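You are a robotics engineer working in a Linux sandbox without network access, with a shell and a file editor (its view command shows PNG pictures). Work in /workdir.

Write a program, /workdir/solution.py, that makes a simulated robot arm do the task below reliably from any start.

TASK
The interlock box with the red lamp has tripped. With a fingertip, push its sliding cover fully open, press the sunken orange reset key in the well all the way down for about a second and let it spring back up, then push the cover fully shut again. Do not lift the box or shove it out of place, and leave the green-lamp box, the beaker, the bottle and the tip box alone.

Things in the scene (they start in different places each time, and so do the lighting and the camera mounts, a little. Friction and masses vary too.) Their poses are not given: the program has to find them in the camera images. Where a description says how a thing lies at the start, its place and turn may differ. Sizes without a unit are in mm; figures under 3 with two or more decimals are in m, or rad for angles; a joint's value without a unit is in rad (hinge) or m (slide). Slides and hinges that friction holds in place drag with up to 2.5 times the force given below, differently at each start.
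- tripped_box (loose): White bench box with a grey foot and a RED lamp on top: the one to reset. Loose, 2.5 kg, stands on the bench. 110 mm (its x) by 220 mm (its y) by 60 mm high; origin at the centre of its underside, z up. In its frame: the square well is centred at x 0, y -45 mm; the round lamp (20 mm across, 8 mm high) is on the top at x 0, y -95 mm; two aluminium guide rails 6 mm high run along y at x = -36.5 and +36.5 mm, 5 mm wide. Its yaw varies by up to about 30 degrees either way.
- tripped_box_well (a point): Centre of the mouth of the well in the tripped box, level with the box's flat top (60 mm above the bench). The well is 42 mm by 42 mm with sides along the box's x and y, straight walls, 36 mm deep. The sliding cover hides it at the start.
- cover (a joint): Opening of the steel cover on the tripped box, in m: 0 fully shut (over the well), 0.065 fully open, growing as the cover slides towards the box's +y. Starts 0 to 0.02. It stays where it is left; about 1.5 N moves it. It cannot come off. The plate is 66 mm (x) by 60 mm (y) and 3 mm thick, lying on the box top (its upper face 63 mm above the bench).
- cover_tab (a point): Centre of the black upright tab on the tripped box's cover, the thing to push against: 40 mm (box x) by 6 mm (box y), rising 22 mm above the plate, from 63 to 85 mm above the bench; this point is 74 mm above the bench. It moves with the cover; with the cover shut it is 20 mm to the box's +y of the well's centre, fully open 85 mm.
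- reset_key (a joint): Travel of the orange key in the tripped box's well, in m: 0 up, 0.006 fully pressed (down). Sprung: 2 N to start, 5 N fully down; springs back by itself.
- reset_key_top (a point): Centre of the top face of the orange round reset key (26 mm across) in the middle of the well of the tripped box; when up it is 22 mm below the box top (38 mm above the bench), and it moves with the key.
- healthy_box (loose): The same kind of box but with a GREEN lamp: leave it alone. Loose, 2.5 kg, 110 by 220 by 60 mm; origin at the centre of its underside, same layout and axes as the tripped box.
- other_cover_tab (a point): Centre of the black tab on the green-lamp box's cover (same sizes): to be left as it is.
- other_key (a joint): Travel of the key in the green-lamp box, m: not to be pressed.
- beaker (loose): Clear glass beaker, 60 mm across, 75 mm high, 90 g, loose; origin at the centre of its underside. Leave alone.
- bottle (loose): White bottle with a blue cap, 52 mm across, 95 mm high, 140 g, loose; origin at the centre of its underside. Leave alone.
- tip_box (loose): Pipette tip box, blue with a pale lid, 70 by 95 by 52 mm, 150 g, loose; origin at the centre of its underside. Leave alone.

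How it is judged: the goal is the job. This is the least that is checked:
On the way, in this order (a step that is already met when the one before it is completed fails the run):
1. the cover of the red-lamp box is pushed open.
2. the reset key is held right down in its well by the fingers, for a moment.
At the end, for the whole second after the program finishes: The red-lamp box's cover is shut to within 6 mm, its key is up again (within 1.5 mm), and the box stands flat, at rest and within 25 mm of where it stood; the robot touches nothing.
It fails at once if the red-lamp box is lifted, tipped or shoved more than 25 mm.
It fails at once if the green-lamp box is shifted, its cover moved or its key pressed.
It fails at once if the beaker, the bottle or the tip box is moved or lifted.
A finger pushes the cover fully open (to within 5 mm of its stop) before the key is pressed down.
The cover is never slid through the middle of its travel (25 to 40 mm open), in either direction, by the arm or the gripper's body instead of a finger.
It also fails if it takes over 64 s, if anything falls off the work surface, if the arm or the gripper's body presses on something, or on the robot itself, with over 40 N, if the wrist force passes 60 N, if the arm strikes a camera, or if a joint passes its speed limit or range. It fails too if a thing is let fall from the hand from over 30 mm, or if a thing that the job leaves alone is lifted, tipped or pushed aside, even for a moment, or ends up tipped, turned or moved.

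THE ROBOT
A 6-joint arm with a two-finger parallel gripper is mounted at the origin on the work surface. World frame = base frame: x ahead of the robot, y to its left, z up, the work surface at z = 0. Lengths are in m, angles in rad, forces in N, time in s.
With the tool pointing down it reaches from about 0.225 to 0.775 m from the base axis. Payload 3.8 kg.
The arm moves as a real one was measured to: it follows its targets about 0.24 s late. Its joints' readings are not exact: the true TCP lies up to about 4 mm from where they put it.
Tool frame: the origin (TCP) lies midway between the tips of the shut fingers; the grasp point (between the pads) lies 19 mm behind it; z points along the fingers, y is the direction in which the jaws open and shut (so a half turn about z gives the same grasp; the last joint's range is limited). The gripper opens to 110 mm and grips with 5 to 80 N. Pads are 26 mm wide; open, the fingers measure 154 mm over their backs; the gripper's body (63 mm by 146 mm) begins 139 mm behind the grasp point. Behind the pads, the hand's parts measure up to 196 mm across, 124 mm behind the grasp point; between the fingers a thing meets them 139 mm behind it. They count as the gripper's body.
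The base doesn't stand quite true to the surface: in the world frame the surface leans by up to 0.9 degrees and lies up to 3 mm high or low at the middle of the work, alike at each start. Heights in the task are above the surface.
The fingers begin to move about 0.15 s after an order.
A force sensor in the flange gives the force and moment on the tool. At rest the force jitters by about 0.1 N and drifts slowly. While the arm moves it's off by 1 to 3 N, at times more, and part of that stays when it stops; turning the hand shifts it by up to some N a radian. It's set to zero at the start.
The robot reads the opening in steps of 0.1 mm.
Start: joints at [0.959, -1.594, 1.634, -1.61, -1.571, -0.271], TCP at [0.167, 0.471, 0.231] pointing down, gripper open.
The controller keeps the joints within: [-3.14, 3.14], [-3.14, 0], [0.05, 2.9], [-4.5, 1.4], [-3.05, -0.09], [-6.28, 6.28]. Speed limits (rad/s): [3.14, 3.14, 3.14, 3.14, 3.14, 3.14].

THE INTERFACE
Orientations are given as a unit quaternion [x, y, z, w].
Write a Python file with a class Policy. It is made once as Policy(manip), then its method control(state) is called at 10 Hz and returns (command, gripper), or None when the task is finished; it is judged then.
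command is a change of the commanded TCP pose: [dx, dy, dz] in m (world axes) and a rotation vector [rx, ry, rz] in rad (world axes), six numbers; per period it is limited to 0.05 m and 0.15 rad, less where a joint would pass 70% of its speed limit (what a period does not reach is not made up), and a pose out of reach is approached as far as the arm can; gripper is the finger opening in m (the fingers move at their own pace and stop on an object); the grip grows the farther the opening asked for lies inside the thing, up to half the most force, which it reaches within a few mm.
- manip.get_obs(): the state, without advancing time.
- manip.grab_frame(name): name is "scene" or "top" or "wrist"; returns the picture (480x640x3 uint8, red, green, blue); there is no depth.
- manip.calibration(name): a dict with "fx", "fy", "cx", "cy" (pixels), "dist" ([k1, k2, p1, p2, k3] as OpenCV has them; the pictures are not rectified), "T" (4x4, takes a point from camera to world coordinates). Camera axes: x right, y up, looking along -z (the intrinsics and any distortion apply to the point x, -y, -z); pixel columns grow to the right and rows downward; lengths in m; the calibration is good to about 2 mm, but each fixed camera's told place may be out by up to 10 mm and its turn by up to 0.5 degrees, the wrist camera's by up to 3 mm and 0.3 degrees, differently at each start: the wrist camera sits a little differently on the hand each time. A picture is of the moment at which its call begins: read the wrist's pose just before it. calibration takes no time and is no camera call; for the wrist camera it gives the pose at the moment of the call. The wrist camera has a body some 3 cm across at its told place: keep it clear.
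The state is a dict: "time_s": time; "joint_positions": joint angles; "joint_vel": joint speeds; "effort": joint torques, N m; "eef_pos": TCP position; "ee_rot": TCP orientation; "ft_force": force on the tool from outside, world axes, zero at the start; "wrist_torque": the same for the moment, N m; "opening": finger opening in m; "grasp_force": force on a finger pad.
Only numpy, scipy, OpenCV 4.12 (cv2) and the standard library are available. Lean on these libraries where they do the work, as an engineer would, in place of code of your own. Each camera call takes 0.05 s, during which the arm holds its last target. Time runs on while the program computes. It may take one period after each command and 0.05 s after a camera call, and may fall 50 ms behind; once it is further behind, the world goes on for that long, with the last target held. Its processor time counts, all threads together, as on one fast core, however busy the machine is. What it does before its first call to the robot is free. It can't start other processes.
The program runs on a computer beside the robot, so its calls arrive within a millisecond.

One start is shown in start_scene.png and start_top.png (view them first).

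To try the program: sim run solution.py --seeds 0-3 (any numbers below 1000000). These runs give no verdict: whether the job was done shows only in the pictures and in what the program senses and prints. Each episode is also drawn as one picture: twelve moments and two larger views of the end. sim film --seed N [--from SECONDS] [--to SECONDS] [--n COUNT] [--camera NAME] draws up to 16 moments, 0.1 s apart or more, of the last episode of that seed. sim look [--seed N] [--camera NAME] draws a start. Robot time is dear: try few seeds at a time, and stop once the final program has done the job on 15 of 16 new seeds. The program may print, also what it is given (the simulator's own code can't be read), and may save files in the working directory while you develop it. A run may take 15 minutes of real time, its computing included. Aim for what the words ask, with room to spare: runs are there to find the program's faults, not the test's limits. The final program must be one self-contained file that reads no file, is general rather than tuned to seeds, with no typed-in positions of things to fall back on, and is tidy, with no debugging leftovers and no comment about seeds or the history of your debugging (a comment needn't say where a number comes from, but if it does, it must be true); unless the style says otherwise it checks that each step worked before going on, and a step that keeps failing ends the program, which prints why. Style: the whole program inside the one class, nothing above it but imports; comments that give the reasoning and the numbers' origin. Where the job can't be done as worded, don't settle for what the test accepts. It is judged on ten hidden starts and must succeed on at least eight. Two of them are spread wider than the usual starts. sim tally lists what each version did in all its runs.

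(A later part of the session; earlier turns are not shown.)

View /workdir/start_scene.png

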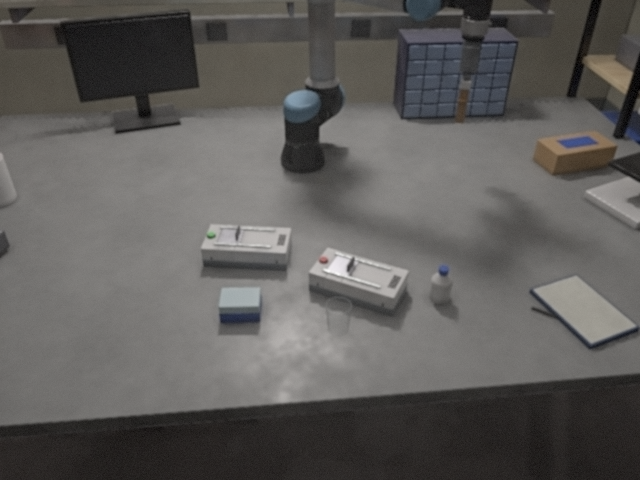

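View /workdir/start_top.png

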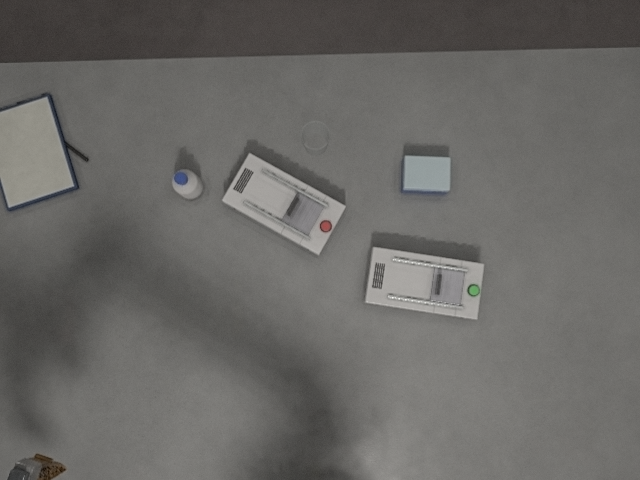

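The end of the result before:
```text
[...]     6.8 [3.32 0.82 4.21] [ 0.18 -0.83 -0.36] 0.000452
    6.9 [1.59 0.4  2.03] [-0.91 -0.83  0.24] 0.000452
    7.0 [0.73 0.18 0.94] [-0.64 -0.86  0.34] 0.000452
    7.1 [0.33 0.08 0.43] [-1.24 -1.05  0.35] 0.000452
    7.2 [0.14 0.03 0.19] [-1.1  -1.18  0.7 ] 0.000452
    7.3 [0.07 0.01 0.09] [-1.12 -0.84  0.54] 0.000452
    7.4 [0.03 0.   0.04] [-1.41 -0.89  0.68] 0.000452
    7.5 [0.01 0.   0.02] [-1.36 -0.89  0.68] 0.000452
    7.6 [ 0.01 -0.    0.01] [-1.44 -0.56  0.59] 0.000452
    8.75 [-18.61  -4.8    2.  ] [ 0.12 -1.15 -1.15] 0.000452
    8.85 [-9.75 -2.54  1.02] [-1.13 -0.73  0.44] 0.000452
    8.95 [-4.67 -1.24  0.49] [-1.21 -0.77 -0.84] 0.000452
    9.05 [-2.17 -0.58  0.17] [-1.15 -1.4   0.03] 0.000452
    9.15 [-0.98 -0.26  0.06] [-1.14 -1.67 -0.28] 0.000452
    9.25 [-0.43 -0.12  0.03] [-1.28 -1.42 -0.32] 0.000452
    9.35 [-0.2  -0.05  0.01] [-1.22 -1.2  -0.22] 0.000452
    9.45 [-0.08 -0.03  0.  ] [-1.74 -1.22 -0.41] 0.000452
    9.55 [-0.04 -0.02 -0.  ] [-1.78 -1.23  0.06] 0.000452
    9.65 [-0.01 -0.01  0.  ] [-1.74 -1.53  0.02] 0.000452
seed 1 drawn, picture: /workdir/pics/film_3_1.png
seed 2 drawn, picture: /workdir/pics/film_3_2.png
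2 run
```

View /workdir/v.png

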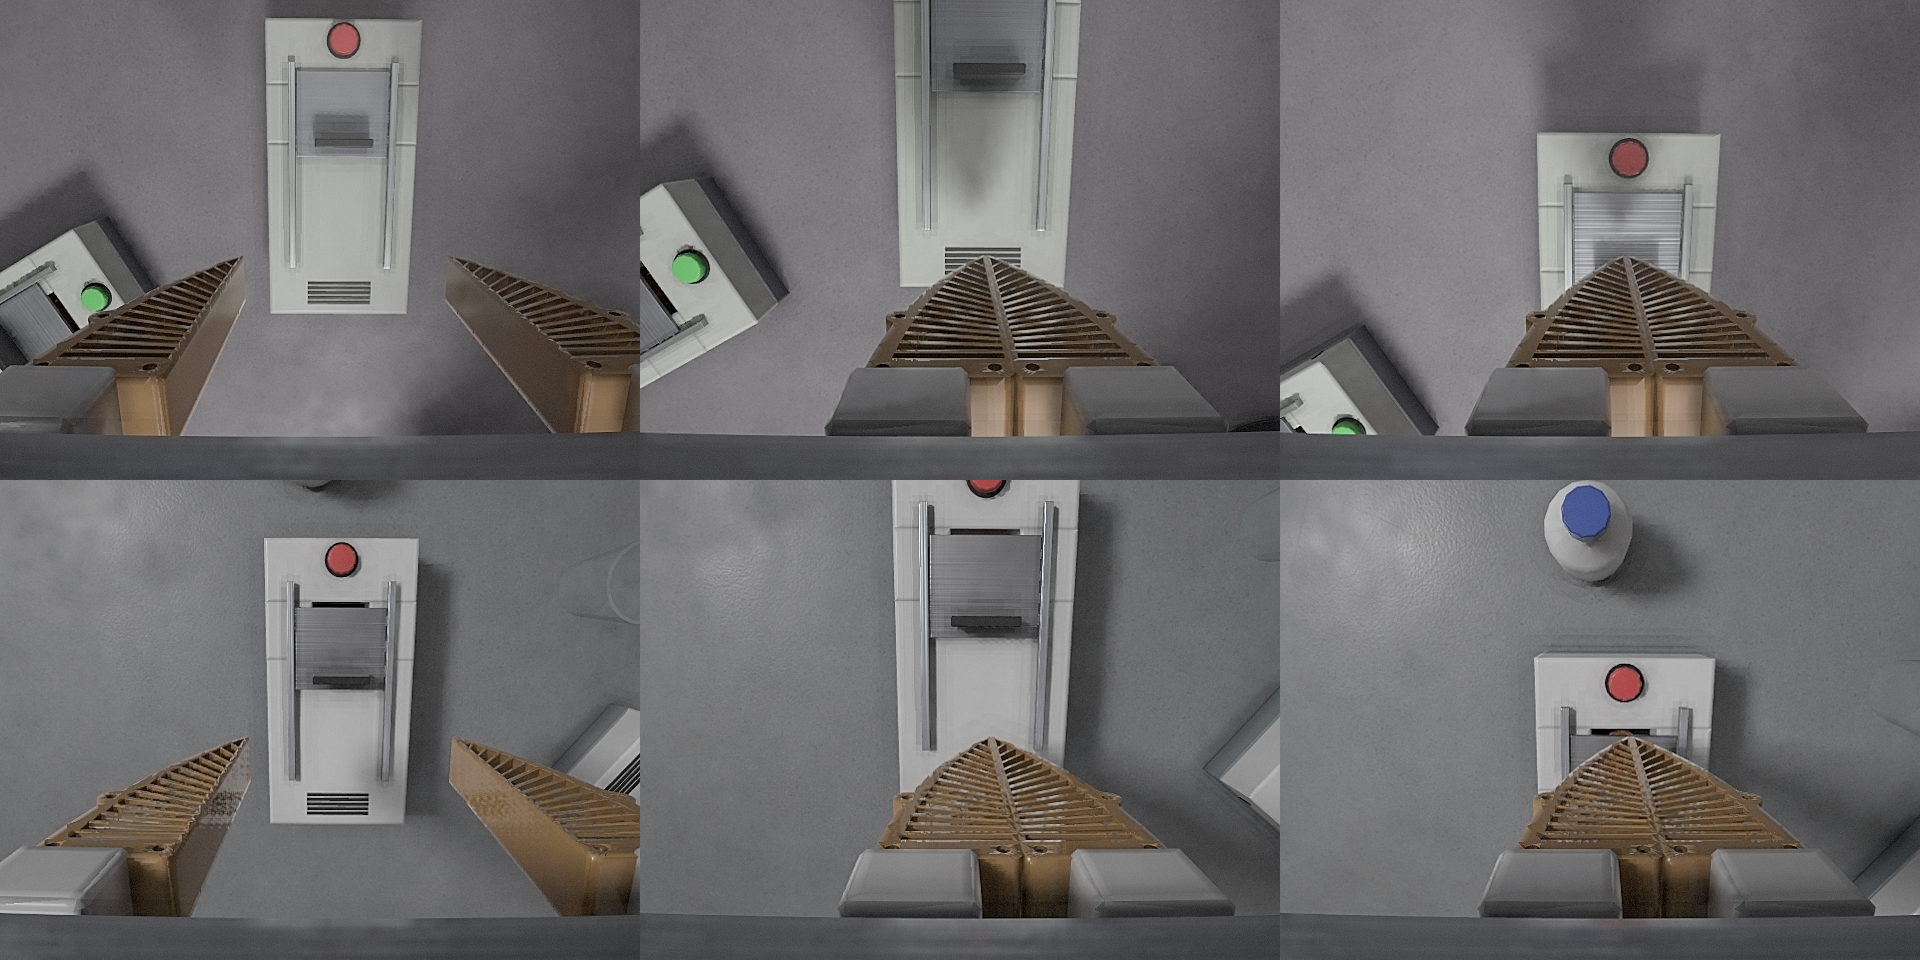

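```bash
cd /workdir; cat > solution.py <<'E'
import cv2
import numpy as np
from scipy.ndimage import gaussian_filter1d, map_coordinates
from scipy.optimize import least_squares
from scipy.spatial.transform import Rotation


class Policy:
    """Resets the red-lamp interlock box: cover open, key pressed, cover shut.

    The top camera finds the box roughly and the wrist camera exactly. The shut
    fingers, pointing down, are the fingertip: they push the tab with their flat
    side and press the key with their end. Each stroke ends on the force of its
    stop, and the wrist camera then checks where the cover is.

    The job is a generator that yields one command per period. A box pose is
    [x, y, z, yaw] of the centre of its underside. Units: m, rad, N, s.
    """

    class Failed(Exception):
        """A step did not work and the job cannot go on."""

    # The box in its own frame, from the task description.
    HALF_X, HALF_Y, TOP = 0.055, 0.110, 0.060
    LAMP = np.array([0.0, -0.095, 0.068])
    LAMP_DIAMETER = 0.020
    WELL_Y = -0.045
    KEY_TOP, KEY_TRAVEL = 0.038, 0.006
    COVER_TRAVEL = 0.065
    TAB_SHUT_Y, TAB_HALF_X, TAB_HALF_Y = -0.025, 0.020, 0.003
    TAB_FOOT, TAB_TOP = 0.063, 0.085

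    # The robot, from its description.
    PERIOD = 0.1
    JAWS_OPEN = 0.110
    FINGER_HALF_WIDTH = 0.013
    TIME_LIMIT = 64.0

    # Fingertip heights. LOOK_Z fits the whole box between the open fingers in the
    # wrist picture and clears the tallest thing (95 mm). HOVER_Z clears the tab by
    # 20 mm. PUSH_Z is 9 mm over the plate and overlaps the tab by 13 mm.
    LOOK_Z, HOVER_Z, PUSH_Z = 0.180, 0.105, 0.072

    # The cover drags with at most 2.5 x 1.5 = 3.75 N and the key takes 5 N, so
    # these forces, which leave room for sensor error, can only come from a stop.
    COVER_STOP_FORCE, KEY_STOP_FORCE = 6.0, 8.0
    # Well over the sensor's 1 to 3 N error in motion, far below the 60 N allowed.
    COLLISION_FORCE = 12.0
    # The arm runs 0.24 s late, so at this speed it overruns a stop by about 1 mm.
    CREEP_SPEED = 0.004
    # Half of the 5 mm that the task allows.
    COVER_TOLERANCE = 0.0025
    ATTEMPTS = 3

    def __init__(self, manip):
        self.manip = manip
        self.state = manip.get_obs()
        # Commands are increments, so the commanded pose is kept here.
        self.position = np.array(self.state["eef_pos"])
        self.rotation = Rotation.from_quat(self.state["ee_rot"])
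        self.jaws = self.JAWS_OPEN
        self.box = None
        self.camera_error = np.zeros(4)
        self.steps = self.job()

    def control(self, state):
        self.state = state
        return next(self.steps, None)

    # ------------------------------------------------------------------ the job

    def job(self):
        try:
            opening = yield from self.survey()
            opening = yield from self.slide_cover(opening, self.COVER_TRAVEL)
            yield from self.press_key()
            yield from self.slide_cover(opening, 0.0)
            print("Done: cover opened, key pressed and released, cover shut.")
        except self.Failed as reason:
            print(f"Stopped: {reason}.")
            clear = np.r_[self.position[:2], max(self.position[2], self.LOOK_Z)]
            yield from self.move(clear, speed=0.08)

    def survey(self):
        """Locates the box; returns the opening of its cover."""
        self.box, _ = yield from self.observe("top")
        self.box, _ = yield from self.look(reverse=True)
        seen, opening = yield from self.look()
        # The wrist camera's mounting error (up to 5 mm at the box) turns with the
        # hand, so it cancels in the mean of two views half a turn apart. The arm's
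        # own error is shared by camera and fingers and so does no harm.
        self.camera_error[:2] = (seen - self.box)[:2] / 2
        if np.linalg.norm(self.camera_error) > 0.010:
            raise self.Failed("the two wrist views of the box disagree")
        self.box = seen - self.camera_error
        return opening

    def slide_cover(self, opening, goal):
        """Pushes the cover to the stop at `goal`; returns the opening then seen."""
        sign = 1.0 if goal > 0 else -1.0
        # Box y of the TCP when the finger's side touches the tab of a shut cover.
        touch_y = self.TAB_SHUT_Y - sign * (self.TAB_HALF_Y + self.FINGER_HALF_WIDTH)
        for _ in range(self.ATTEMPTS):
            self.need_time(12.0, "push the cover")
            push = sign * Rotation.from_euler("z", self.box[3]).apply([0, 1, 0])
            # Come down 8 mm clear of the tab, several times the error of the survey.
            start_y = touch_y + opening - sign * 0.008
            self.jaws = 0.0
            yield from self.move(self.on_axis(start_y, self.HOVER_Z))
            yield from self.descend(self.on_axis(start_y, self.PUSH_Z))
            yield from self.stroke(self.on_axis(touch_y + goal, self.PUSH_Z),
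                                   0.004, self.COVER_STOP_FORCE)
            # Let go of the tab before rising, so as not to drag at the box.
            yield from self.move(self.position - 0.006 * push)
            yield from self.move(np.r_[self.position[:2], self.box[2] + self.HOVER_Z], settle=0)
            self.box, opening = yield from self.look()
            print(f"Cover seen at {opening * 1000:.1f} mm, wanted {goal * 1000:.0f} mm.")
            if abs(opening - goal) < self.COVER_TOLERANCE:
                return opening
        raise self.Failed(f"the cover stays at {opening * 1000:.0f} mm")

    def press_key(self):
        """Holds the key on its stop for a second and lets it up again."""
        for _ in range(self.ATTEMPTS):
            self.need_time(12.0, "press the key")
            above = self.on_axis(self.WELL_Y, self.HOVER_Z)
            # The wrist camera gives heights to about 4 mm; allow 6 mm either way.
            ready = self.on_axis(self.WELL_Y, self.KEY_TOP + 0.006)
            bottom = self.on_axis(self.WELL_Y, self.KEY_TOP - self.KEY_TRAVEL)
            self.jaws = 0.0
            yield from self.move(above)
            yield from self.descend(ready)
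            stopped = yield from self.stroke(bottom, 0.006, self.KEY_STOP_FORCE)
            yield from self.wait(0.8)
            short = self.state["eef_pos"][2] - bottom[2]
            yield from self.move(ready, speed=0.02)
            yield from self.move(above, settle=0)
            if stopped and short < 0.006:
                return
            self.box, _ = yield from self.look()
        raise self.Failed("the key does not go down to its stop")

    def need_time(self, seconds, what):
        if self.state["time_s"] + seconds > self.TIME_LIMIT:
            raise self.Failed(f"no time is left to {what}")

    # ------------------------------------------------------------------- motion

    def command(self, position, turn=(0.0, 0.0, 0.0)):
        """One period's command: to `position`, turning by the vector `turn`."""
        shift = position - self.position
        self.position = np.array(position)
        self.rotation = Rotation.from_rotvec(turn) * self.rotation
        return np.r_[shift, turn], self.jaws

    def wait(self, seconds):
        """Holds still; returns the mean force over that time."""
        forces = []
        for _ in range(round(seconds / self.PERIOD)):
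            yield self.command(self.position)
            forces.append(self.state["ft_force"])
        return np.mean(forces, axis=0)

    def move(self, target, turn=(0.0, 0.0, 0.0), speed=0.2, settle=0.5):
        """Smooth straight move through free space at a mean `speed`."""
        # The peaks are pi/2 times the means: 0.31 m/s and 1.4 rad/s, within the
        # controller's limits per period, so no part of a command is lost.
        start = self.position
        duration = max(np.linalg.norm(target - start) / speed, np.linalg.norm(turn) / 0.9, 0.4)
        count = int(np.ceil(duration / self.PERIOD))
        shares = (1 - np.cos(np.linspace(0, np.pi, count + 1))) / 2
        for share, step in zip(shares[1:], np.diff(shares)):
            yield self.command(start + share * (target - start), step * np.asarray(turn))
        if settle:
            yield from self.wait(settle)

    def advance(self, target, speed, free_force, limit):
        """Goes to `target` unless resisted by over `limit`; returns whether it was."""
        distance = np.linalg.norm(target - self.position)
        direction = (target - self.position) / distance
        count = int(np.ceil(distance / (speed * self.PERIOD)))
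        # Three more periods at the target keep watch while the arm catches up.
        for point in [*np.linspace(self.position, target, count + 1)[1:], *[target] * 3]:
            yield self.command(point)
            if (free_force - self.state["ft_force"]) @ direction > limit:
                # Take back the part of the command that the arm has yet to follow.
                yield self.command(self.state["eef_pos"])
                return True
        return False

    def descend(self, target):
        """Lowers the fingertip along a way that should be free."""
        free_force = yield from self.wait(0.2)
        if (yield from self.advance(target, 0.04, free_force, self.COLLISION_FORCE)):
            raise self.Failed("the fingers met something on the way down")

    def stroke(self, stop, doubt, limit):
        """Pushes to a stop expected within `doubt` of `stop`; returns whether it was felt."""
        yield from self.wait(0.2)
        free_force = yield from self.wait(0.3)
        margin = doubt * (stop - self.position) / np.linalg.norm(stop - self.position)
        return ((yield from self.advance(stop - margin, 0.03, free_force, limit + 2.0))
                or (yield from self.advance(stop + margin, self.CREEP_SPEED, free_force, limit)))

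    def look(self, reverse=False):
        """Views the box from above with the wrist camera; returns its pose and opening."""
        # Tool x runs along the box. The camera, 68 mm to tool -x, is then over the
        # box's top, so that no side wall shows and the outline is that of the top.
        side = -1.0 if reverse else 1.0
        pointing_down = Rotation.from_matrix([[0, side, 0], [side, 0, 0], [0, 0, -1]])
        wanted = Rotation.from_euler("z", self.box[3]) * pointing_down
        turn = (wanted * self.rotation.inv()).as_rotvec()
        # Turning about +z lowers the last joint's angle. Go round the other way if
        # that would bring it within 2 rad (room for the base's swing) of its limit.
        if abs(self.state["joint_positions"][5] - turn[2]) > 2 * np.pi - 2.0:
            turn *= 1 - 2 * np.pi / np.linalg.norm(turn)
        self.jaws = self.JAWS_OPEN
        yield from self.move(self.on_axis(side * 0.025, self.LOOK_Z), turn, settle=0.7)
        box, view = yield from self.observe("wrist")
        return box - self.camera_error, self.find_opening(view, box)

    # ----------------------------------------------------------------- geometry

    @staticmethod
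    def to_world(box, points):
        return np.asarray(points) @ Rotation.from_euler("z", box[3]).as_matrix().T + box[:3]

    def on_axis(self, y, z):
        """World point in the box's middle plane, where lamp, key and tab all lie."""
        return self.to_world(self.box, [0.0, y, z])

    def outline(self):
        """Points on the edges of the box's top, corners left out, and their normals."""
        points, normals = [], []
        for side in (-1, 1):
            for along in np.linspace(-0.9, 0.9, 24):
                points.append([side * self.HALF_X, along * self.HALF_Y, self.TOP])
                normals.append([side, 0, 0])
            for along in np.linspace(-0.85, 0.85, 12):
                points.append([along * self.HALF_X, side * self.HALF_Y, self.TOP])
                normals.append([0, side, 0])
        return np.array(points), np.array(normals, float)

    @staticmethod
    def project(view, points):
        """Pixels of world points; OpenCV's camera has y and z reversed."""
        local = (points - view["T"][:3, 3]) @ view["T"][:3, :3] * [1, -1, -1]
        pixels, _ = cv2.projectPoints(local.reshape(-1, 3), np.zeros(3), np.zeros(3),
                                      view["K"], np.asarray(view["dist"]))
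        return pixels.reshape(points.shape[:-1] + (2,))

    @staticmethod
    def unproject(view, pixels, z):
        """World points at height `z` that are seen at `pixels`."""
        flat = cv2.undistortPoints(np.reshape(pixels, (-1, 1, 2)), view["K"],
                                   np.asarray(view["dist"]))[:, 0]
        rays = np.c_[flat, np.ones(len(flat))] * [1, -1, -1] @ view["T"][:3, :3].T
        eye = view["T"][:3, 3]
        return eye + rays * (z - eye[2]) / rays[:, 2:]

    def brightness(self, view, points):
        pixels = self.project(view, points)
        return map_coordinates(view["grey"], [pixels[..., 1], pixels[..., 0]],
                               order=1, mode="nearest")

    # ------------------------------------------------------------------- vision

    def observe(self, camera):
        """Returns the pose of the red-lamp box and the view in which it was found."""
        for _ in range(self.ATTEMPTS):
            view = self.make_view(self.manip.calibration(camera), self.manip.grab_frame(camera))
            box = self.find_box(view)
            yield from self.wait(self.PERIOD)
            if box is not None:
                return box, view
        raise self.Failed(f"the {camera} camera finds no box with a red lamp")

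    @staticmethod
    def make_view(calibration, picture):
        view = dict(calibration, rgb=picture, grey=picture.mean(axis=2))
        view["K"] = np.array([[view["fx"], 0, view["cx"]], [0, view["fy"], view["cy"]], [0, 0, 1]])
        return view

    def find_lamps(self, view):
        """World positions of the red patches that have about the size of the lamp."""
        hsv = cv2.cvtColor(cv2.GaussianBlur(view["rgb"], (3, 3), 0), cv2.COLOR_RGB2HSV)
        # Hues within 14 degrees of red: the orange key and fingers lie beyond that.
        red = (cv2.inRange(hsv, (0, 80, 50), (7, 255, 255))
               | cv2.inRange(hsv, (173, 80, 50), (180, 255, 255)))
        _, _, stats, centres = cv2.connectedComponentsWithStats(red)
        for area, centre in zip(stats[1:, cv2.CC_STAT_AREA], centres[1:]):
            lamp = self.unproject(view, centre, self.LAMP[2])[0]
            depth = (view["T"][:3, 3] - lamp) @ view["T"][:3, 2]
            diameter = 2 * np.sqrt(area / np.pi) * depth / view["fx"]
            if 0.5 < diameter / self.LAMP_DIAMETER < 1.6:
                yield lamp

    def find_box(self, view):
        """Pose of the red-lamp box, or None.

        The outline is swung about each red patch, through all yaws, to where it is
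        brightest 4 mm inside compared with 4 mm outside, then fitted to the edges.
        """
        points, normals = self.outline()
        probes = np.array([points - 0.004 * normals, points + 0.004 * normals])[:, ::2] - self.LAMP
        yaws = np.radians(np.arange(-180, 180))
        turns = Rotation.from_euler("z", yaws[:, None]).as_matrix()
        swung = np.einsum("aij,spj->sapi", turns, probes)
        guesses = []
        for lamp in self.find_lamps(view):
            inside, outside = self.brightness(view, lamp + swung)
            # Capped, so that many agreeing points count for more than a few strong ones.
            scores = np.clip(inside - outside, -30, 30).mean(axis=1)
            best = scores.argmax()
            guesses.append((scores[best], np.r_[lamp - turns[best] @ self.LAMP, yaws[best]]))
        if not guesses:
            return None
        _, box = max(guesses, key=lambda guess: guess[0])
        for reach in (0.007, 0.004):
            box, misfit = self.fit_edges(view, box, reach)
        return box if np.mean(misfit < 1.0) > 0.7 else None

    def fit_edges(self, view, box, reach):
        """Fits the pose to the edges within `reach`; also returns each point's misfit in pixels.

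        The known size of the top gives its distance and with that the bench's height.
        """
        points, normals = self.outline()
        offsets = np.linspace(-reach, reach, 57)
        lines = self.to_world(box, points[:, None] + offsets[:, None] * normals[:, None])
        slopes = gaussian_filter1d(self.brightness(view, lines), 3, axis=1, order=1)
        edges = self.project(view, lines[np.arange(len(lines)), slopes.argmin(axis=1)])

        def misfit(pose):
            top = pose[2] + self.TOP
            gaps = self.unproject(view, edges, top) - self.to_world(pose, points)
            outward = Rotation.from_euler("z", pose[3]).apply(normals)
            return (gaps * outward).sum(axis=1) * view["fx"] / (view["T"][2, 3] - top)

        fit = least_squares(misfit, box, loss="cauchy", f_scale=0.5, x_scale="jac")
        return fit.x, np.abs(fit.fun)

    def find_opening(self, view, box):
        """Opening of the cover: where the tab's silhouette is darkest against both sides."""
        eye = Rotation.from_euler("z", -box[3]).apply(view["T"][:3, 3] - box[:3])
        openings = np.arange(-0.008, self.COVER_TRAVEL + 0.008, 0.0002)
        # The silhouette's ends, in the plane of the tab's top. The foot is further
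        # from the camera, so it appears drawn towards the point under the camera.
        top = self.TAB_SHUT_Y + openings[:, None] + [-self.TAB_HALF_Y, self.TAB_HALF_Y]
        foot = eye[1] + (top - eye[1]) * (eye[2] - self.TAB_TOP) / (eye[2] - self.TAB_FOOT)
        low, high = np.minimum(top, foot)[:, 0], np.maximum(top, foot)[:, 1]
        # Probe about a pixel (0.8 mm) to each side of both ends, across the tab's width.
        y = np.array([low - 0.0008, low + 0.0008, high - 0.0008, high + 0.0008])
        x = np.linspace(-0.8, 0.8, 15) * self.TAB_HALF_X
        probes = np.stack(np.broadcast_arrays(x, y[..., None], self.TAB_TOP), axis=-1)
        # Logarithms make the contrast a ratio, which does not depend on the lighting.
        shade = np.log1p(self.brightness(view, self.to_world(box, probes)).mean(axis=2))
        steps = np.array([shade[0] - shade[1], shade[3] - shade[2]])
        contrast = np.sqrt(steps.clip(min=0).prod(axis=0))
        if contrast.max() < 0.1:
            raise self.Failed("the wrist camera cannot make out the cover's tab")
        return openings[contrast.argmax()]
E
python3 - <<'E'
s=open('/workdir/solution.py').read()
s=s.replace('''        self.box, _ = yield from self.observe("top")
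''','''        self.box, _ = yield from self.observe("top")
        # From 1.2 m the box's apparent size says less about the bench than z = 0 does.
        self.box[2] = 0.0
''')
open('/workdir/solution.py','w').write(s)
E
cat > tail.txt <<'E'

import pickle,time
Base=Policy
class Policy(Base):
    def __init__(s,m):
        super().__init__(m); s.L=[];s.V=[];s.E=[]
        np.set_printoptions(precision=1,suppress=True)
    def find_box(s,v):
        b=super().find_box(v); s.V.append(({k:v[k] for k in('fx','fy','cx','cy','dist','T')},v['rgb'],b))
        print('t %.1f box'%s.state['time_s'],None if b is None else b*[1e3,1e3,1e3,57.296]); return b
    def find_opening(s,v,b):
        o=super().find_opening(v,b); print('   opening %.1f'%(o*1e3)); return o
    def advance(s,t,sp,f,l):
        t0=s.state['time_s']; r=yield from super().advance(t,sp,f,l); s.E.append((t0,s.state['time_s'],sp,f,l,r)); return r
    def control(s,st):
        r=super().control(st)
        s.L.append((st,s.position.copy(),None if s.box is None else s.box.copy()))
        if r is None:
            fn='data/run_%d.pkl'%int(time.time()*1000);print('camerr',s.camera_error*1e3,[int(e[-1]) for e in s.E],fn)
            pickle.dump((s.L,s.V,s.E),open(fn,'wb'))
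        return r
E
cat > trace.py <<'E'
import pickle,sys,numpy as np
from scipy.spatial.transform import Rotation as R
np.set_printoptions(precision=1,suppress=True,floatmode='fixed')
L,V,E=pickle.load(open(sys.argv[1],'rb'))
for t0,t1,sp,f,l,r in E:
    if sp>0.01: continue
    print('--',t0,t1,l,r)
    for st,p,b in L:
        if t0-1<=st['time_s']<=t1+(2.2 if l>7 else .7):
            B=R.from_euler('z',-b[3]);print('%.1f'%st['time_s'],B.apply(p-b[:3])*1e3,B.apply(st['eef_pos']-b[:3])*1e3,B.apply(st['ft_force']-f))
E
mv trace.py tr.py; cat solution.py tail.txt > dev.py; sim run dev.py --seeds 0-1; python3 tr.py $(ls data/run*|head -1)
```

```text
seed 0: ran (38.3 s)
  peaks (forces smoothed over 0.04 s; joint_speed as a share of its limit): {'wrist_N': 8.28, 'joint_speed': 0.44}
  printed:
    t 0.0 box [580.4 202.3   5.2 -64.9]
    t 3.4 box [572.5 201.4   1.2 -64.2]
       opening 26.0
    t 7.7 box [578.9 203.7   1.5 -64.1]
       opening 21.6
    t 16.4 box [579.2 203.9   1.7 -64.1]
       opening -5.4
    Cover seen at -5.4 mm, wanted 65 mm.
    t 26.2 box [579.4 204.    1.8 -64.1]
       opening -5.4
    Cover seen at -5.4 mm, wanted 65 mm.
    t 36.0 box [579.6 204.1   1.9 -64.1]
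       opening -5.4
    Cover seen at -5.4 mm, wanted 65 mm.
    Stopped: the cover stays at -5 mm.
    camerr [3.2 1.1 0.  0. ] [0, 0, 1, 0, 0, 1, 0, 0, 1] data/run_1799187834858.pkl
seed 1: ran (53.75 s)
  peaks (forces smoothed over 0.04 s; joint_speed as a share of its limit): {'wrist_N': 12.46, 'joint_speed': 0.44}
  printed:
    t 0.0 box [419.7 -48.   -5.9  42.3]
    t 4.0 box [428.7 -67.    0.4  42.6]
       opening 1.0
    t 8.3 box [428.7 -58.7  -0.4  42.6]
       opening 0.8
    t 18.4 box [428.5 -58.5  -0.3  42.7]
       opening 65.8
    Cover seen at 65.8 mm, wanted 65 mm.
    t 36.6 box [428.4 -58.4  -0.5  42.6]
       opening -4.4
    Cover seen at -4.4 mm, wanted 0 mm.
    t 44.0 box [428.5 -58.5  -0.3  42.6]
       opening -4.0
    Cover seen at -4.0 mm, wanted 0 mm.
    t 51.4 box [428.5 -58.6  -0.4  42.6]
       opening -4.4
    Cover seen at -4.4 mm, wanted 0 mm.
    Stopped: the cover stays at -4 mm.
    camerr [-0.   4.1  0.   0. ] [0, 0, 1, 0, 0, 1, 0, 0, 1, 0, 0, 1, 0, 0, 1] data/run_1799187838787.pkl
seed 0 drawn, picture: /workdir/pics/film_5_0.png
seed 1 drawn, picture: /workdir/pics/film_5_1.png
2 run
-- 12.65 14.05 6.0 True
11.7 [ 0.0  2.2 72.0] [ 0.1 -8.1 72.0] [ 0.2 -3.8  2.2]
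11.8 [ 0.0  5.2 72.0] [ 0.1 -5.1 72.0] [ 1.2 -4.1  1.5]
11.8 [ 0.0  8.1 72.0] [ 0.1 -2.2 72.0] [ 0.7 -4.3  1.4]
11.9 [ 0.0 11.1 72.0] [ 0.1  0.8 72.0] [ 1.1 -3.1  0.9]
12.1 [ 0.0 14.1 72.0] [ 0.1  3.8 72.0] [ 0.2 -4.3  0.7]
12.2 [ 0.0 17.0 72.0] [ 0.1  6.7 72.0] [ 0.9 -3.4  1.1]
12.2 [ 0.0 20.0 72.0] [ 0.1  9.7 72.0] [-0.3 -3.8  1.6]
12.3 [ 0.0 20.0 72.0] [ 0.1 12.7 72.0] [ 0.0 -3.7  1.4]
12.4 [ 0.0 20.0 72.0] [ 0.1 15.6 72.0] [ 0.2 -4.2  1.5]
12.6 [ 0.0 20.0 72.0] [ 0.1 17.6 72.0] [ 0.4 -3.3  1.6]
12.7 [ 0.0 20.4 72.0] [ 0.1 18.7 72.0] [ 0.5 -3.4  1.4]
12.8 [ 0.0 20.8 72.0] [ 0.1 19.3 72.0] [ 0.5 -3.9  1.6]
12.8 [ 0.0 21.2 72.0] [ 0.1 19.6 72.0] [ 0.5 -3.6  1.4]
12.9 [ 0.0 21.6 72.0] [ 0.1 20.0 72.0] [ 0.8 -3.8  1.3]
13.1 [ 0.0 22.0 72.0] [ 0.1 20.4 72.0] [ 1.0 -3.6  1.4]
13.2 [ 0.0 22.4 72.0] [ 0.1 20.8 72.0] [ 1.1 -3.3  1.4]
13.2 [ 0.0 22.8 72.0] [ 0.1 21.2 72.0] [ 0.8 -3.8  1.5]
13.3 [ 0.0 23.2 72.0] [ 0.1 21.6 72.0] [ 0.9 -4.1  1.7]
13.4 [ 0.0 23.6 72.0] [ 0.1 22.0 72.0] [ 0.1 -4.4  1.7]
13.6 [ 0.0 24.0 72.0] [ 0.1 22.4 72.0] [ 0.2 -4.2  1.4]
13.7 [ 0.0 24.4 72.0] [ 0.1 22.8 72.0] [ 0.5 -4.2  1.2]
13.8 [ 0.0 24.8 72.0] [ 0.1 23.2 72.0] [ 0.7 -4.1  1.3]
13.8 [ 0.0 25.2 72.0] [ 0.1 23.6 72.0] [ 0.6 -4.0  1.5]
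13.9 [ 0.1 23.7 71.9] [ 0.1 23.7 71.9] [ 0.0 -7.8  3.3]
14.1 [ 0.1 22.8 71.9] [ 0.1 24.0 71.9] [-0.3 -7.2  3.0]
14.2 [ 0.1 20.7 71.9] [ 0.2 24.0 72.0] [-0.3 -5.2  2.3]
14.2 [ 0.1 18.6 71.9] [ 0.2 23.7 72.0] [-0.1 -0.7 -0.2]
14.3 [ 0.1 17.7 71.9] [ 0.1 22.7 71.9] [ 0.2 -0.2 -0.5]
14.4 [ 0.1 17.7 71.9] [ 0.1 21.1 71.9] [ 0.3 -0.4 -0.7]
14.6 [ 0.1 17.7 71.9] [ 0.1 19.6 71.9] [ 0.2 -0.4 -0.5]
14.7 [ 0.1 17.7 71.9] [ 0.1 18.7 71.9] [ 0.4 -0.2 -1.0]
14.8 [ 0.1 17.7 71.9] [ 0.1 18.2 72.0] [ 0.3 -0.2 -0.9]
-- 22.4 23.8 6.0 True
21.4 [-0.0  2.1 72.0] [ 0.0 -7.9 72.0] [-0.3  0.2 -0.1]
21.5 [ 0.0  5.1 72.0] [ 0.0 -4.9 72.0] [-0.2 -0.2 -0.8]
21.6 [-0.0  8.1 72.0] [ 0.0 -2.0 72.0] [ 0.4  0.0 -0.3]
21.7 [-0.0 11.1 72.0] [ 0.0  1.0 72.0] [ 0.1 -0.9 -0.4]
21.8 [ 0.0 14.0 72.0] [ 0.0  4.0 72.0] [-0.1  0.1 -0.1]
21.9 [-0.0 17.0 72.0] [ 0.0  7.0 72.0] [ 0.1 -0.5  0.2]
22.0 [ 0.0 20.0 72.0] [ 0.0  9.9 72.0] [-0.4 -0.7  0.2]
22.1 [ 0.0 20.0 72.0] [ 0.0 12.9 72.0] [ 0.3 -0.7  0.4]
22.2 [ 0.0 20.0 72.0] [ 0.0 15.8 72.0] [-0.1 -0.2 -0.7]
22.3 [ 0.0 20.0 72.0] [ 0.0 17.9 72.0] [-0.4  0.1 -0.3]
22.4 [ 0.0 20.4 72.0] [ 0.0 19.0 72.0] [-0.5 -0.2 -0.1]
22.5 [ 0.0 20.8 72.0] [-0.0 19.6 72.0] [-0.1 -0.0 -0.2]
22.6 [-0.0 21.2 72.0] [ 0.0 19.9 72.0] [-0.3 -0.3 -0.2]
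22.7 [ 0.0 21.6 72.0] [ 0.0 20.3 72.0] [-0.0 -0.2 -0.6]
22.8 [-0.0 22.0 72.0] [ 0.0 20.7 72.0] [-0.2  0.1 -0.5]
22.9 [ 0.0 22.4 72.0] [ 0.0 21.1 72.0] [-0.2 -0.1 -0.2]
23.0 [ 0.0 22.8 72.0] [ 0.0 21.5 72.0] [ 0.3 -0.4 -0.0]
23.1 [-0.0 23.2 72.0] [-0.0 21.8 72.0] [ 0.1 -0.4 -0.1]
23.2 [-0.0 23.6 72.0] [-0.0 22.2 72.0] [-0.2 -0.8 -0.2]
23.3 [ 0.0 24.0 72.0] [ 0.0 22.6 72.0] [-0.1 -0.4 -0.1]
23.4 [ 0.0 24.4 72.0] [ 0.0 23.0 72.0] [-0.0 -0.4 -0.1]
23.5 [ 0.0 24.8 72.0] [ 0.0 23.4 72.0] [-0.2 -0.2 -0.2]
23.6 [-0.0 25.2 72.0] [ 0.0 23.6 71.9] [-0.1 -3.3  1.4]
23.7 [ 0.0 23.8 71.9] [ 0.0 23.8 71.9] [ 0.0 -6.8  3.3]
23.8 [ 0.0 22.9 71.9] [ 0.0 23.9 71.9] [-0.0 -7.0  3.5]
23.9 [ 0.0 20.8 71.9] [ 0.1 24.0 71.9] [-0.0 -4.9  2.3]
24.0 [ 0.0 18.6 71.9] [ 0.1 23.7 72.0] [ 0.3 -0.9 -0.6]
24.1 [ 0.0 17.8 71.9] [ 0.0 22.7 71.9] [ 0.2  0.2 -0.6]
24.2 [ 0.0 17.8 71.9] [ 0.0 21.1 71.9] [ 0.5  0.3 -0.1]
24.3 [ 0.0 17.8 71.9] [ 0.0 19.7 71.9] [ 0.7  0.4 -0.3]
24.4 [ 0.0 17.8 71.9] [ 0.0 18.7 71.9] [ 0.6  0.1 -0.0]
24.5 [ 0.0 17.8 71.9] [ 0.0 18.2 71.9] [ 0.4 -0.2 -0.1]
-- 32.15 33.55 6.0 True
31.1 [-0.0  2.1 72.0] [ 0.0 -7.9 72.0] [ 0.3 -0.0 -0.2]
31.2 [-0.0  5.1 72.0] [ 0.0 -4.9 72.0] [ 0.2  0.6 -1.5]
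31.4 [-0.0  8.1 72.0] [ 0.0 -2.0 72.0] [ 0.2 -0.3 -0.5]
31.4 [ 0.0 11.1 72.0] [ 0.0  1.0 72.0] [ 0.1 -0.6 -0.2]
31.6 [ 0.0 14.0 72.0] [ 0.0  4.0 72.0] [ 0.1 -0.5 -0.2]
31.6 [ 0.0 17.0 72.0] [ 0.0  7.0 72.0] [ 0.2 -0.4 -0.3]
31.8 [-0.0 20.0 72.0] [ 0.0  9.9 72.0] [-0.6 -0.3 -0.3]
31.9 [-0.0 20.0 72.0] [ 0.0 12.9 72.0] [-0.5  0.3 -0.4]
31.9 [-0.0 20.0 72.0] [ 0.0 15.8 72.0] [-0.3 -0.5 -0.7]
32.0 [-0.0 20.0 72.0] [ 0.0 17.9 72.0] [-0.2 -0.1 -0.3]
32.1 [-0.0 20.4 72.0] [ 0.0 19.0 72.0] [ 0.2 -0.1 -0.2]
32.2 [ 0.0 20.8 72.0] [ 0.0 19.6 72.0] [ 0.1 -0.2 -0.8]
32.4 [-0.0 21.2 72.0] [-0.0 19.9 72.0] [-0.5 -0.7 -0.7]
32.5 [ 0.0 21.6 72.0] [ 0.0 20.3 72.0] [-0.0 -0.2 -1.0]
32.5 [-0.0 22.0 72.0] [ 0.0 20.7 72.0] [ 0.2 -0.4 -0.8]
32.6 [-0.0 22.4 72.0] [ 0.0 21.1 72.0] [ 0.7 -0.6 -0.3]
32.8 [ 0.0 22.8 72.0] [ 0.0 21.5 72.0] [ 0.3 -0.2  0.1]
32.9 [-0.0 23.2 72.0] [ 0.0 21.9 72.0] [-0.0 -1.3 -0.2]
33.0 [ 0.0 23.6 72.0] [ 0.0 22.2 72.0] [ 0.1 -0.6 -0.4]
33.0 [-0.0 24.0 72.0] [ 0.0 22.6 72.0] [-0.2 -0.5  0.2]
33.1 [-0.0 24.4 72.0] [ 0.0 23.0 72.0] [-0.1 -0.1 -0.1]
33.2 [ 0.0 24.8 72.0] [-0.0 23.4 72.0] [-0.1 -0.1 -0.1]
33.4 [-0.0 25.2 72.0] [ 0.0 23.6 71.9] [ 0.2 -3.0  1.2]
33.5 [ 0.0 23.8 71.9] [ 0.0 23.8 71.9] [-0.6 -6.2  2.9]
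33.5 [ 0.0 22.9 71.9] [ 0.0 23.9 71.9] [-0.3 -6.8  3.1]
33.6 [ 0.0 20.8 71.9] [ 0.1 24.0 71.9] [-0.2 -4.7  2.2]
33.8 [ 0.0 18.6 71.9] [ 0.1 23.7 72.0] [ 0.4 -0.2 -0.7]
33.9 [ 0.0 17.8 71.9] [ 0.0 22.7 71.9] [ 0.6  0.0 -0.1]
34.0 [ 0.0 17.8 71.9] [ 0.0 21.1 71.9] [ 0.4 -0.1 -0.1]
34.0 [ 0.0 17.8 71.9] [ 0.0 19.7 71.9] [ 0.1  0.3 -0.5]
34.1 [ 0.0 17.8 71.9] [ 0.0 18.7 71.9] [ 0.2  0.9 -0.4]
34.2 [ 0.0 17.8 71.9] [ 0.0 18.2 71.9] [ 0.2  0.2 -0.4]
```

```bash
cd /workdir; cat > rect.py <<'E'
import pickle,sys,numpy as np,cv2
from solution import Policy
P=Policy.__new__(Policy)
T=[]
for f in sys.argv[1:]:
    for c,im,b in pickle.load(open(f,'rb'))[1][1:5]:
        if b is None: continue
        v=P.make_view(c,im)
        X,Y=np.meshgrid(np.arange(-.045,.045,.0004),np.arange(-.08,.07,.0004))
        uv=P.project(v,P.to_world(b,np.stack([X,Y,X*0+.085],-1))).astype(np.float32)
        t=cv2.remap(im,uv[...,0],uv[...,1],cv2.INTER_CUBIC)[...,::-1].copy()
        try:
            o=P.find_opening(v,b)
            for e in(-.003,.003):
                r=int(round((o-.025+e+.08)/.0004));cv2.line(t,(40,r),(60,r),(0,255,255))
            cv2.putText(t,'%.1f'%(o*1e3),(2,14),0,.5,(0,0,255))
        except P.Failed: pass
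        T.append(t)
while len(T)%8:T.append(T[0]*0)
cv2.imwrite('v.png',np.vstack([np.hstack(T[i:i+8]) for i in range(0,len(T),8)]))
E
python3 rect.py data/run*;  python3 tr.py $(ls data/run*|tail -1) | sed -n 22,135p
```

View /workdir/v.png

```text
15.1 [-0.0 24.2 72.0] [ 0.1 22.5 72.2] [ 1.0 -2.7 -1.6]
15.2 [-0.0 24.6 72.0] [ 0.1 22.9 72.2] [ 0.5 -3.5 -1.6]
15.2 [-0.0 25.0 72.0] [ 0.1 23.3 72.2] [ 1.1 -3.3 -2.0]
15.3 [-0.0 25.3 72.0] [ 0.1 23.7 72.2] [ 1.1 -3.6 -1.5]
15.4 [-0.0 25.7 72.0] [ 0.1 24.0 72.2] [ 0.9 -3.8 -1.6]
15.6 [ 0.0 26.1 72.0] [ 0.1 24.4 72.2] [ 0.9 -3.5 -1.7]
15.7 [ 0.0 26.5 72.0] [ 0.1 24.8 72.2] [ 0.8 -3.5 -2.0]
15.8 [-0.0 26.9 72.0] [ 0.1 25.1 72.2] [ 0.9 -5.0 -3.2]
15.8 [ 0.1 25.2 72.3] [ 0.1 25.2 72.3] [ 0.9 -6.8 -3.6]
15.9 [ 0.1 24.3 72.3] [ 0.1 25.5 72.3] [ 0.1 -6.3 -3.7]
16.1 [ 0.1 22.2 72.3] [ 0.0 25.4 72.3] [-0.2 -4.2 -2.9]
16.1 [ 0.1 20.1 72.3] [ 0.0 25.2 72.2] [-0.6 -0.1 -0.4]
16.2 [ 0.1 19.2 72.3] [ 0.1 24.2 72.2] [-0.7  0.6 -0.3]
16.4 [ 0.1 19.2 72.3] [ 0.1 22.6 72.3] [-0.8  0.3 -0.3]
16.4 [ 0.1 19.2 72.3] [ 0.1 21.1 72.3] [-0.2  0.2 -0.1]
16.6 [ 0.1 19.2 72.3] [ 0.1 20.1 72.3] [-0.5  1.1 -0.2]
16.6 [ 0.1 19.2 72.3] [ 0.1 19.6 72.3] [-0.2  0.8  0.1]
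-- 22.7 24.7 8.0 True
21.7 [  0.0 -45.0  44.0] [ -0.0 -45.0  45.2] [-0.3 -0.0  0.0]
21.8 [  0.0 -45.0  44.0] [ -0.0 -45.0  44.6] [ 0.3 -0.0  0.1]
21.9 [  0.0 -45.0  44.0] [ -0.0 -45.0  44.2] [0.4 0.2 0.2]
22.0 [  0.0 -45.0  44.0] [ -0.0 -45.0  44.1] [-0.0 -0.0 -0.1]
22.1 [  0.0 -45.0  44.0] [ -0.0 -45.0  44.1] [ 0.1  0.1 -0.2]
22.2 [  0.0 -45.0  41.0] [ -0.0 -45.0  44.0] [-0.1 -0.0  0.2]
22.3 [  0.0 -45.0  38.0] [  0.0 -45.0  44.0] [0.2 0.1 0.2]
22.4 [  0.0 -45.0  38.0] [  0.0 -45.1  43.1] [0.0 0.6 0.1]
22.5 [  0.0 -45.0  38.0] [  0.0 -45.0  41.2] [-0.3  0.2  0.2]
22.6 [  0.0 -45.0  38.0] [ -0.0 -45.0  39.6] [0.4 0.7 0.3]
22.7 [  0.0 -45.0  37.6] [ -0.0 -45.0  38.8] [-0.2  0.1 -0.1]
22.8 [  0.0 -45.0  37.2] [ -0.0 -45.0  38.4] [0.2 0.6 0.9]
22.9 [  0.0 -45.0  36.8] [  0.0 -45.0  38.1] [0.4 0.6 2.1]
23.0 [  0.0 -45.0  36.4] [  0.0 -45.1  37.8] [-0.1  1.0  2.3]
23.1 [  0.0 -45.0  36.0] [  0.0 -45.1  37.4] [0.0 1.3 2.3]
23.2 [  0.0 -45.0  35.6] [  0.0 -45.1  37.1] [0.4 1.1 2.6]
23.3 [  0.0 -45.0  35.2] [  0.0 -45.1  36.7] [0.3 1.1 2.7]
23.4 [  0.0 -45.0  34.8] [  0.0 -45.1  36.3] [-0.1  0.6  2.7]
23.5 [  0.0 -45.0  34.4] [  0.0 -45.1  35.9] [-0.2  1.3  3.0]
23.6 [  0.0 -45.0  34.0] [  0.0 -45.1  35.5] [0.1 1.0 3.2]
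23.7 [  0.0 -45.0  33.6] [  0.0 -45.1  35.1] [0.3 1.1 3.0]
23.8 [  0.0 -45.0  33.2] [  0.0 -45.1  34.7] [-0.0  0.9  3.4]
23.9 [  0.0 -45.0  32.8] [  0.0 -45.1  34.3] [-0.2  0.7  3.5]
24.0 [  0.0 -45.0  32.4] [  0.0 -45.1  33.9] [0.4 1.5 3.7]
24.1 [  0.0 -45.0  32.0] [  0.1 -45.1  33.5] [-0.9  1.1  3.8]
24.2 [  0.0 -45.0  31.6] [  0.1 -45.1  33.2] [-0.3  1.4  4.4]
24.3 [  0.0 -45.0  31.2] [  0.1 -45.1  32.8] [-0.3  1.1  4.7]
24.4 [  0.0 -45.0  30.8] [  0.1 -45.1  32.4] [-0.1  1.5  4.2]
24.5 [  0.0 -45.0  30.4] [  0.1 -45.1  32.0] [-0.1  1.7  4.6]
24.6 [  0.1 -45.2  31.7] [  0.1 -45.2  31.7] [-0.8  2.8  8.5]
24.7 [  0.1 -45.2  31.7] [  0.1 -45.3  31.5] [-1.0  4.1 12.0]
24.8 [  0.1 -45.2  31.7] [  0.1 -45.3  31.6] [-1.0  4.1 10.2]
24.9 [  0.1 -45.2  31.7] [  0.1 -45.3  31.7] [-0.9  3.5  7.8]
25.0 [  0.1 -45.2  31.7] [  0.1 -45.3  31.8] [-0.8  2.7  6.9]
25.1 [  0.1 -45.2  31.7] [  0.1 -45.2  31.9] [-0.7  2.7  6.2]
25.2 [  0.1 -45.2  31.7] [  0.1 -45.3  31.9] [-0.6  2.6  6.0]
25.3 [  0.1 -45.2  31.7] [  0.1 -45.2  31.9] [-0.6  2.7  5.9]
25.4 [  0.1 -45.2  31.7] [  0.1 -45.2  31.9] [-0.5  2.6  6.0]
25.5 [  0.1 -45.2  32.3] [  0.1 -45.2  31.9] [-0.8  2.5  5.7]
25.6 [  0.1 -45.2  34.0] [  0.1 -45.2  31.9] [-0.3  2.7  5.9]
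25.7 [  0.1 -45.1  36.5] [  0.1 -45.2  32.1] [-0.0  1.8  4.3]
25.8 [  0.0 -45.1  39.2] [  0.1 -45.2  32.8] [-0.3  2.1  3.9]
25.9 [  0.0 -45.0  41.7] [  0.1 -45.2  34.2] [-0.1  2.2  2.8]
26.0 [  0.0 -45.0  43.4] [  0.1 -45.1  36.2] [-0.4  1.1  2.1]
26.1 [  0.0 -45.0  44.0] [  0.0 -45.1  38.4] [-0.1  0.1 -0.6]
26.2 [  0.0 -45.0  44.0] [  0.0 -45.1  40.5] [ 0.5  0.4 -1.3]
26.3 [  0.0 -45.0  44.0] [  0.0 -45.1  42.2] [ 0.1 -0.5 -1.0]
26.4 [  0.0 -45.0  44.0] [  0.0 -45.1  43.1] [ 0.3 -0.2 -1.4]
26.5 [  0.0 -45.0  44.0] [  0.0 -45.0  43.6] [ 0.0 -0.0 -1.6]
26.6 [  0.0 -45.0  44.0] [  0.0 -45.0  43.8] [ 0.1 -0.2 -1.3]
26.7 [  0.0 -45.0  52.9] [ -0.0 -45.0  43.9] [-0.0 -0.3 -1.2]
26.8 [  0.0 -45.0  74.5] [ -0.0 -44.9  44.1] [-0.5 -0.4 -1.3]
26.9 [  0.0 -45.0  96.1] [ -0.1 -44.8  47.0] [ 0.1  0.6 -1.3]
-- 32.8 34.2 6.0 True
31.8 [ 0.0 12.4 72.0] [-0.1 22.6 71.9] [-1.2  4.2  1.3]
31.9 [-0.0  9.5 72.0] [-0.1 19.7 71.9] [-1.2  3.8  0.8]
32.0 [ 0.0  6.6 72.0] [-0.1 16.8 71.9] [-1.1  3.8  1.4]
32.1 [ 0.0  3.7 72.0] [-0.1 13.9 71.9] [-1.3  3.9  0.5]
32.2 [ 0.0  0.8 72.0] [-0.1 11.0 71.9] [-1.8  3.8  0.9]
32.3 [-0.0 -2.1 72.0] [-0.1  8.1 71.9] [-1.4  3.8  1.3]
32.4 [-0.0 -5.0 72.0] [-0.1  5.2 71.9] [-1.2  3.9  0.8]
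32.5 [-0.0 -5.0 72.0] [-0.1  2.3 71.9] [-1.6  4.3  1.1]
32.6 [-0.0 -5.0 72.0] [-0.1 -0.5 71.9] [-1.7  3.4  0.7]
32.7 [-0.0 -5.0 72.0] [-0.1 -2.6 71.9] [-1.3  3.8  1.7]
32.8 [ 0.0 -5.4 72.0] [-0.1 -3.7 71.9] [-1.0  4.1  1.5]
32.9 [-0.0 -5.8 72.0] [-0.1 -4.2 71.9] [-0.9  3.9  1.3]
33.0 [-0.0 -6.2 72.0] [-0.1 -4.6 71.9] [-1.4  3.9  1.7]
33.1 [ 0.0 -6.6 72.0] [-0.1 -4.9 71.9] [-1.4  4.1  1.3]
33.2 [-0.0 -7.0 72.0] [-0.1 -5.3 71.9] [-1.5  3.6  1.7]
33.3 [-0.0 -7.4 72.0] [-0.1 -5.7 71.9] [-1.1  3.8  1.7]
33.4 [ 0.0 -7.8 72.0] [-0.1 -6.1 71.9] [-1.7  3.8  1.4]
33.5 [ 0.0 -8.2 72.0] [-0.1 -6.5 71.9] [-1.3  3.9  1.4]
33.6 [-0.0 -8.6 72.0] [-0.1 -6.9 71.9] [-1.7  4.1  1.1]
33.7 [-0.0 -9.0 72.0] [-0.1 -7.3 71.9] [-1.2  4.1  1.2]
33.8 [-0.0 -9.4 72.0] [-0.1 -7.7 71.9] [-1.1  3.7  1.3]
33.9 [-0.0 -9.8 72.0] [-0.1 -8.1 71.9] [-1.3  3.9  1.2]
34.0 [ -0.0 -10.2  72.0] [-0.1 -8.5 71.9] [-1.3  3.3  1.3]
34.1 [-0.1 -8.7 71.8] [-0.1 -8.7 71.8] [-1.3  6.7  2.7]
34.2 [-0.1 -7.8 71.8] [-0.1 -8.8 71.7] [-1.7  8.8  4.2]
34.3 [-0.1 -5.7 71.8] [-0.0 -8.7 71.7] [-1.5  6.8  3.6]
34.4 [-0.1 -3.6 71.8] [-0.1 -8.5 71.8] [-0.5  1.7 -0.2]
34.5 [-0.1 -2.7 71.8] [-0.1 -7.7 71.9] [ 0.3 -0.3 -0.2]
34.6 [-0.1 -2.7 71.8] [-0.1 -6.1 71.8] [ 0.1 -0.0  0.1]
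34.7 [-0.1 -2.7 71.8] [-0.1 -4.6 71.8] [-0.2 -0.1 -0.1]
34.8 [-0.1 -2.7 71.8] [-0.1 -3.6 71.8] [-0.1 -0.7 -0.4]
34.9 [-0.1 -2.7 71.8] [-0.1 -3.1 71.8] [ 0.3 -0.6 -0.5]
-- 40.05 41.55 6.0 True
39.0 [ 0.0 -5.4 72.0] [-0.0 -5.4 74.5] [-0.1 -0.1 -0.9]
39.1 [ 0.0 -5.4 72.0] [-0.0 -5.4 73.2] [0.1 0.0 0.1]
39.2 [ 0.0 -5.4 72.0] [-0.0 -5.4 72.5] [ 0.3 -0.1 -0.2]
39.4 [ 0.0 -5.4 72.0] [-0.0 -5.4 72.2] [ 0.1 -0.1 -0.1]
39.5 [ 0.0 -5.4 72.0] [-0.0 -5.4 72.1] [-0.2  0.2 -0.1]
39.5 [ 0.0 -5.4 72.0] [-0.0 -5.4 72.0] [0.1 0.1 0.2]
39.6 [ 0.0 -5.0 72.0] [-0.0 -5.4 72.0] [ 0.1 -0.3 -0.1]
39.8 [ 0.0 -5.0 72.0] [ 0.0 -5.4 72.0] [-0.3 -0.2 -0.1]
39.9 [ 0.0 -5.0 72.0] [ 0.0 -5.3 72.0] [ 0.0 -0.0 -0.3]
```

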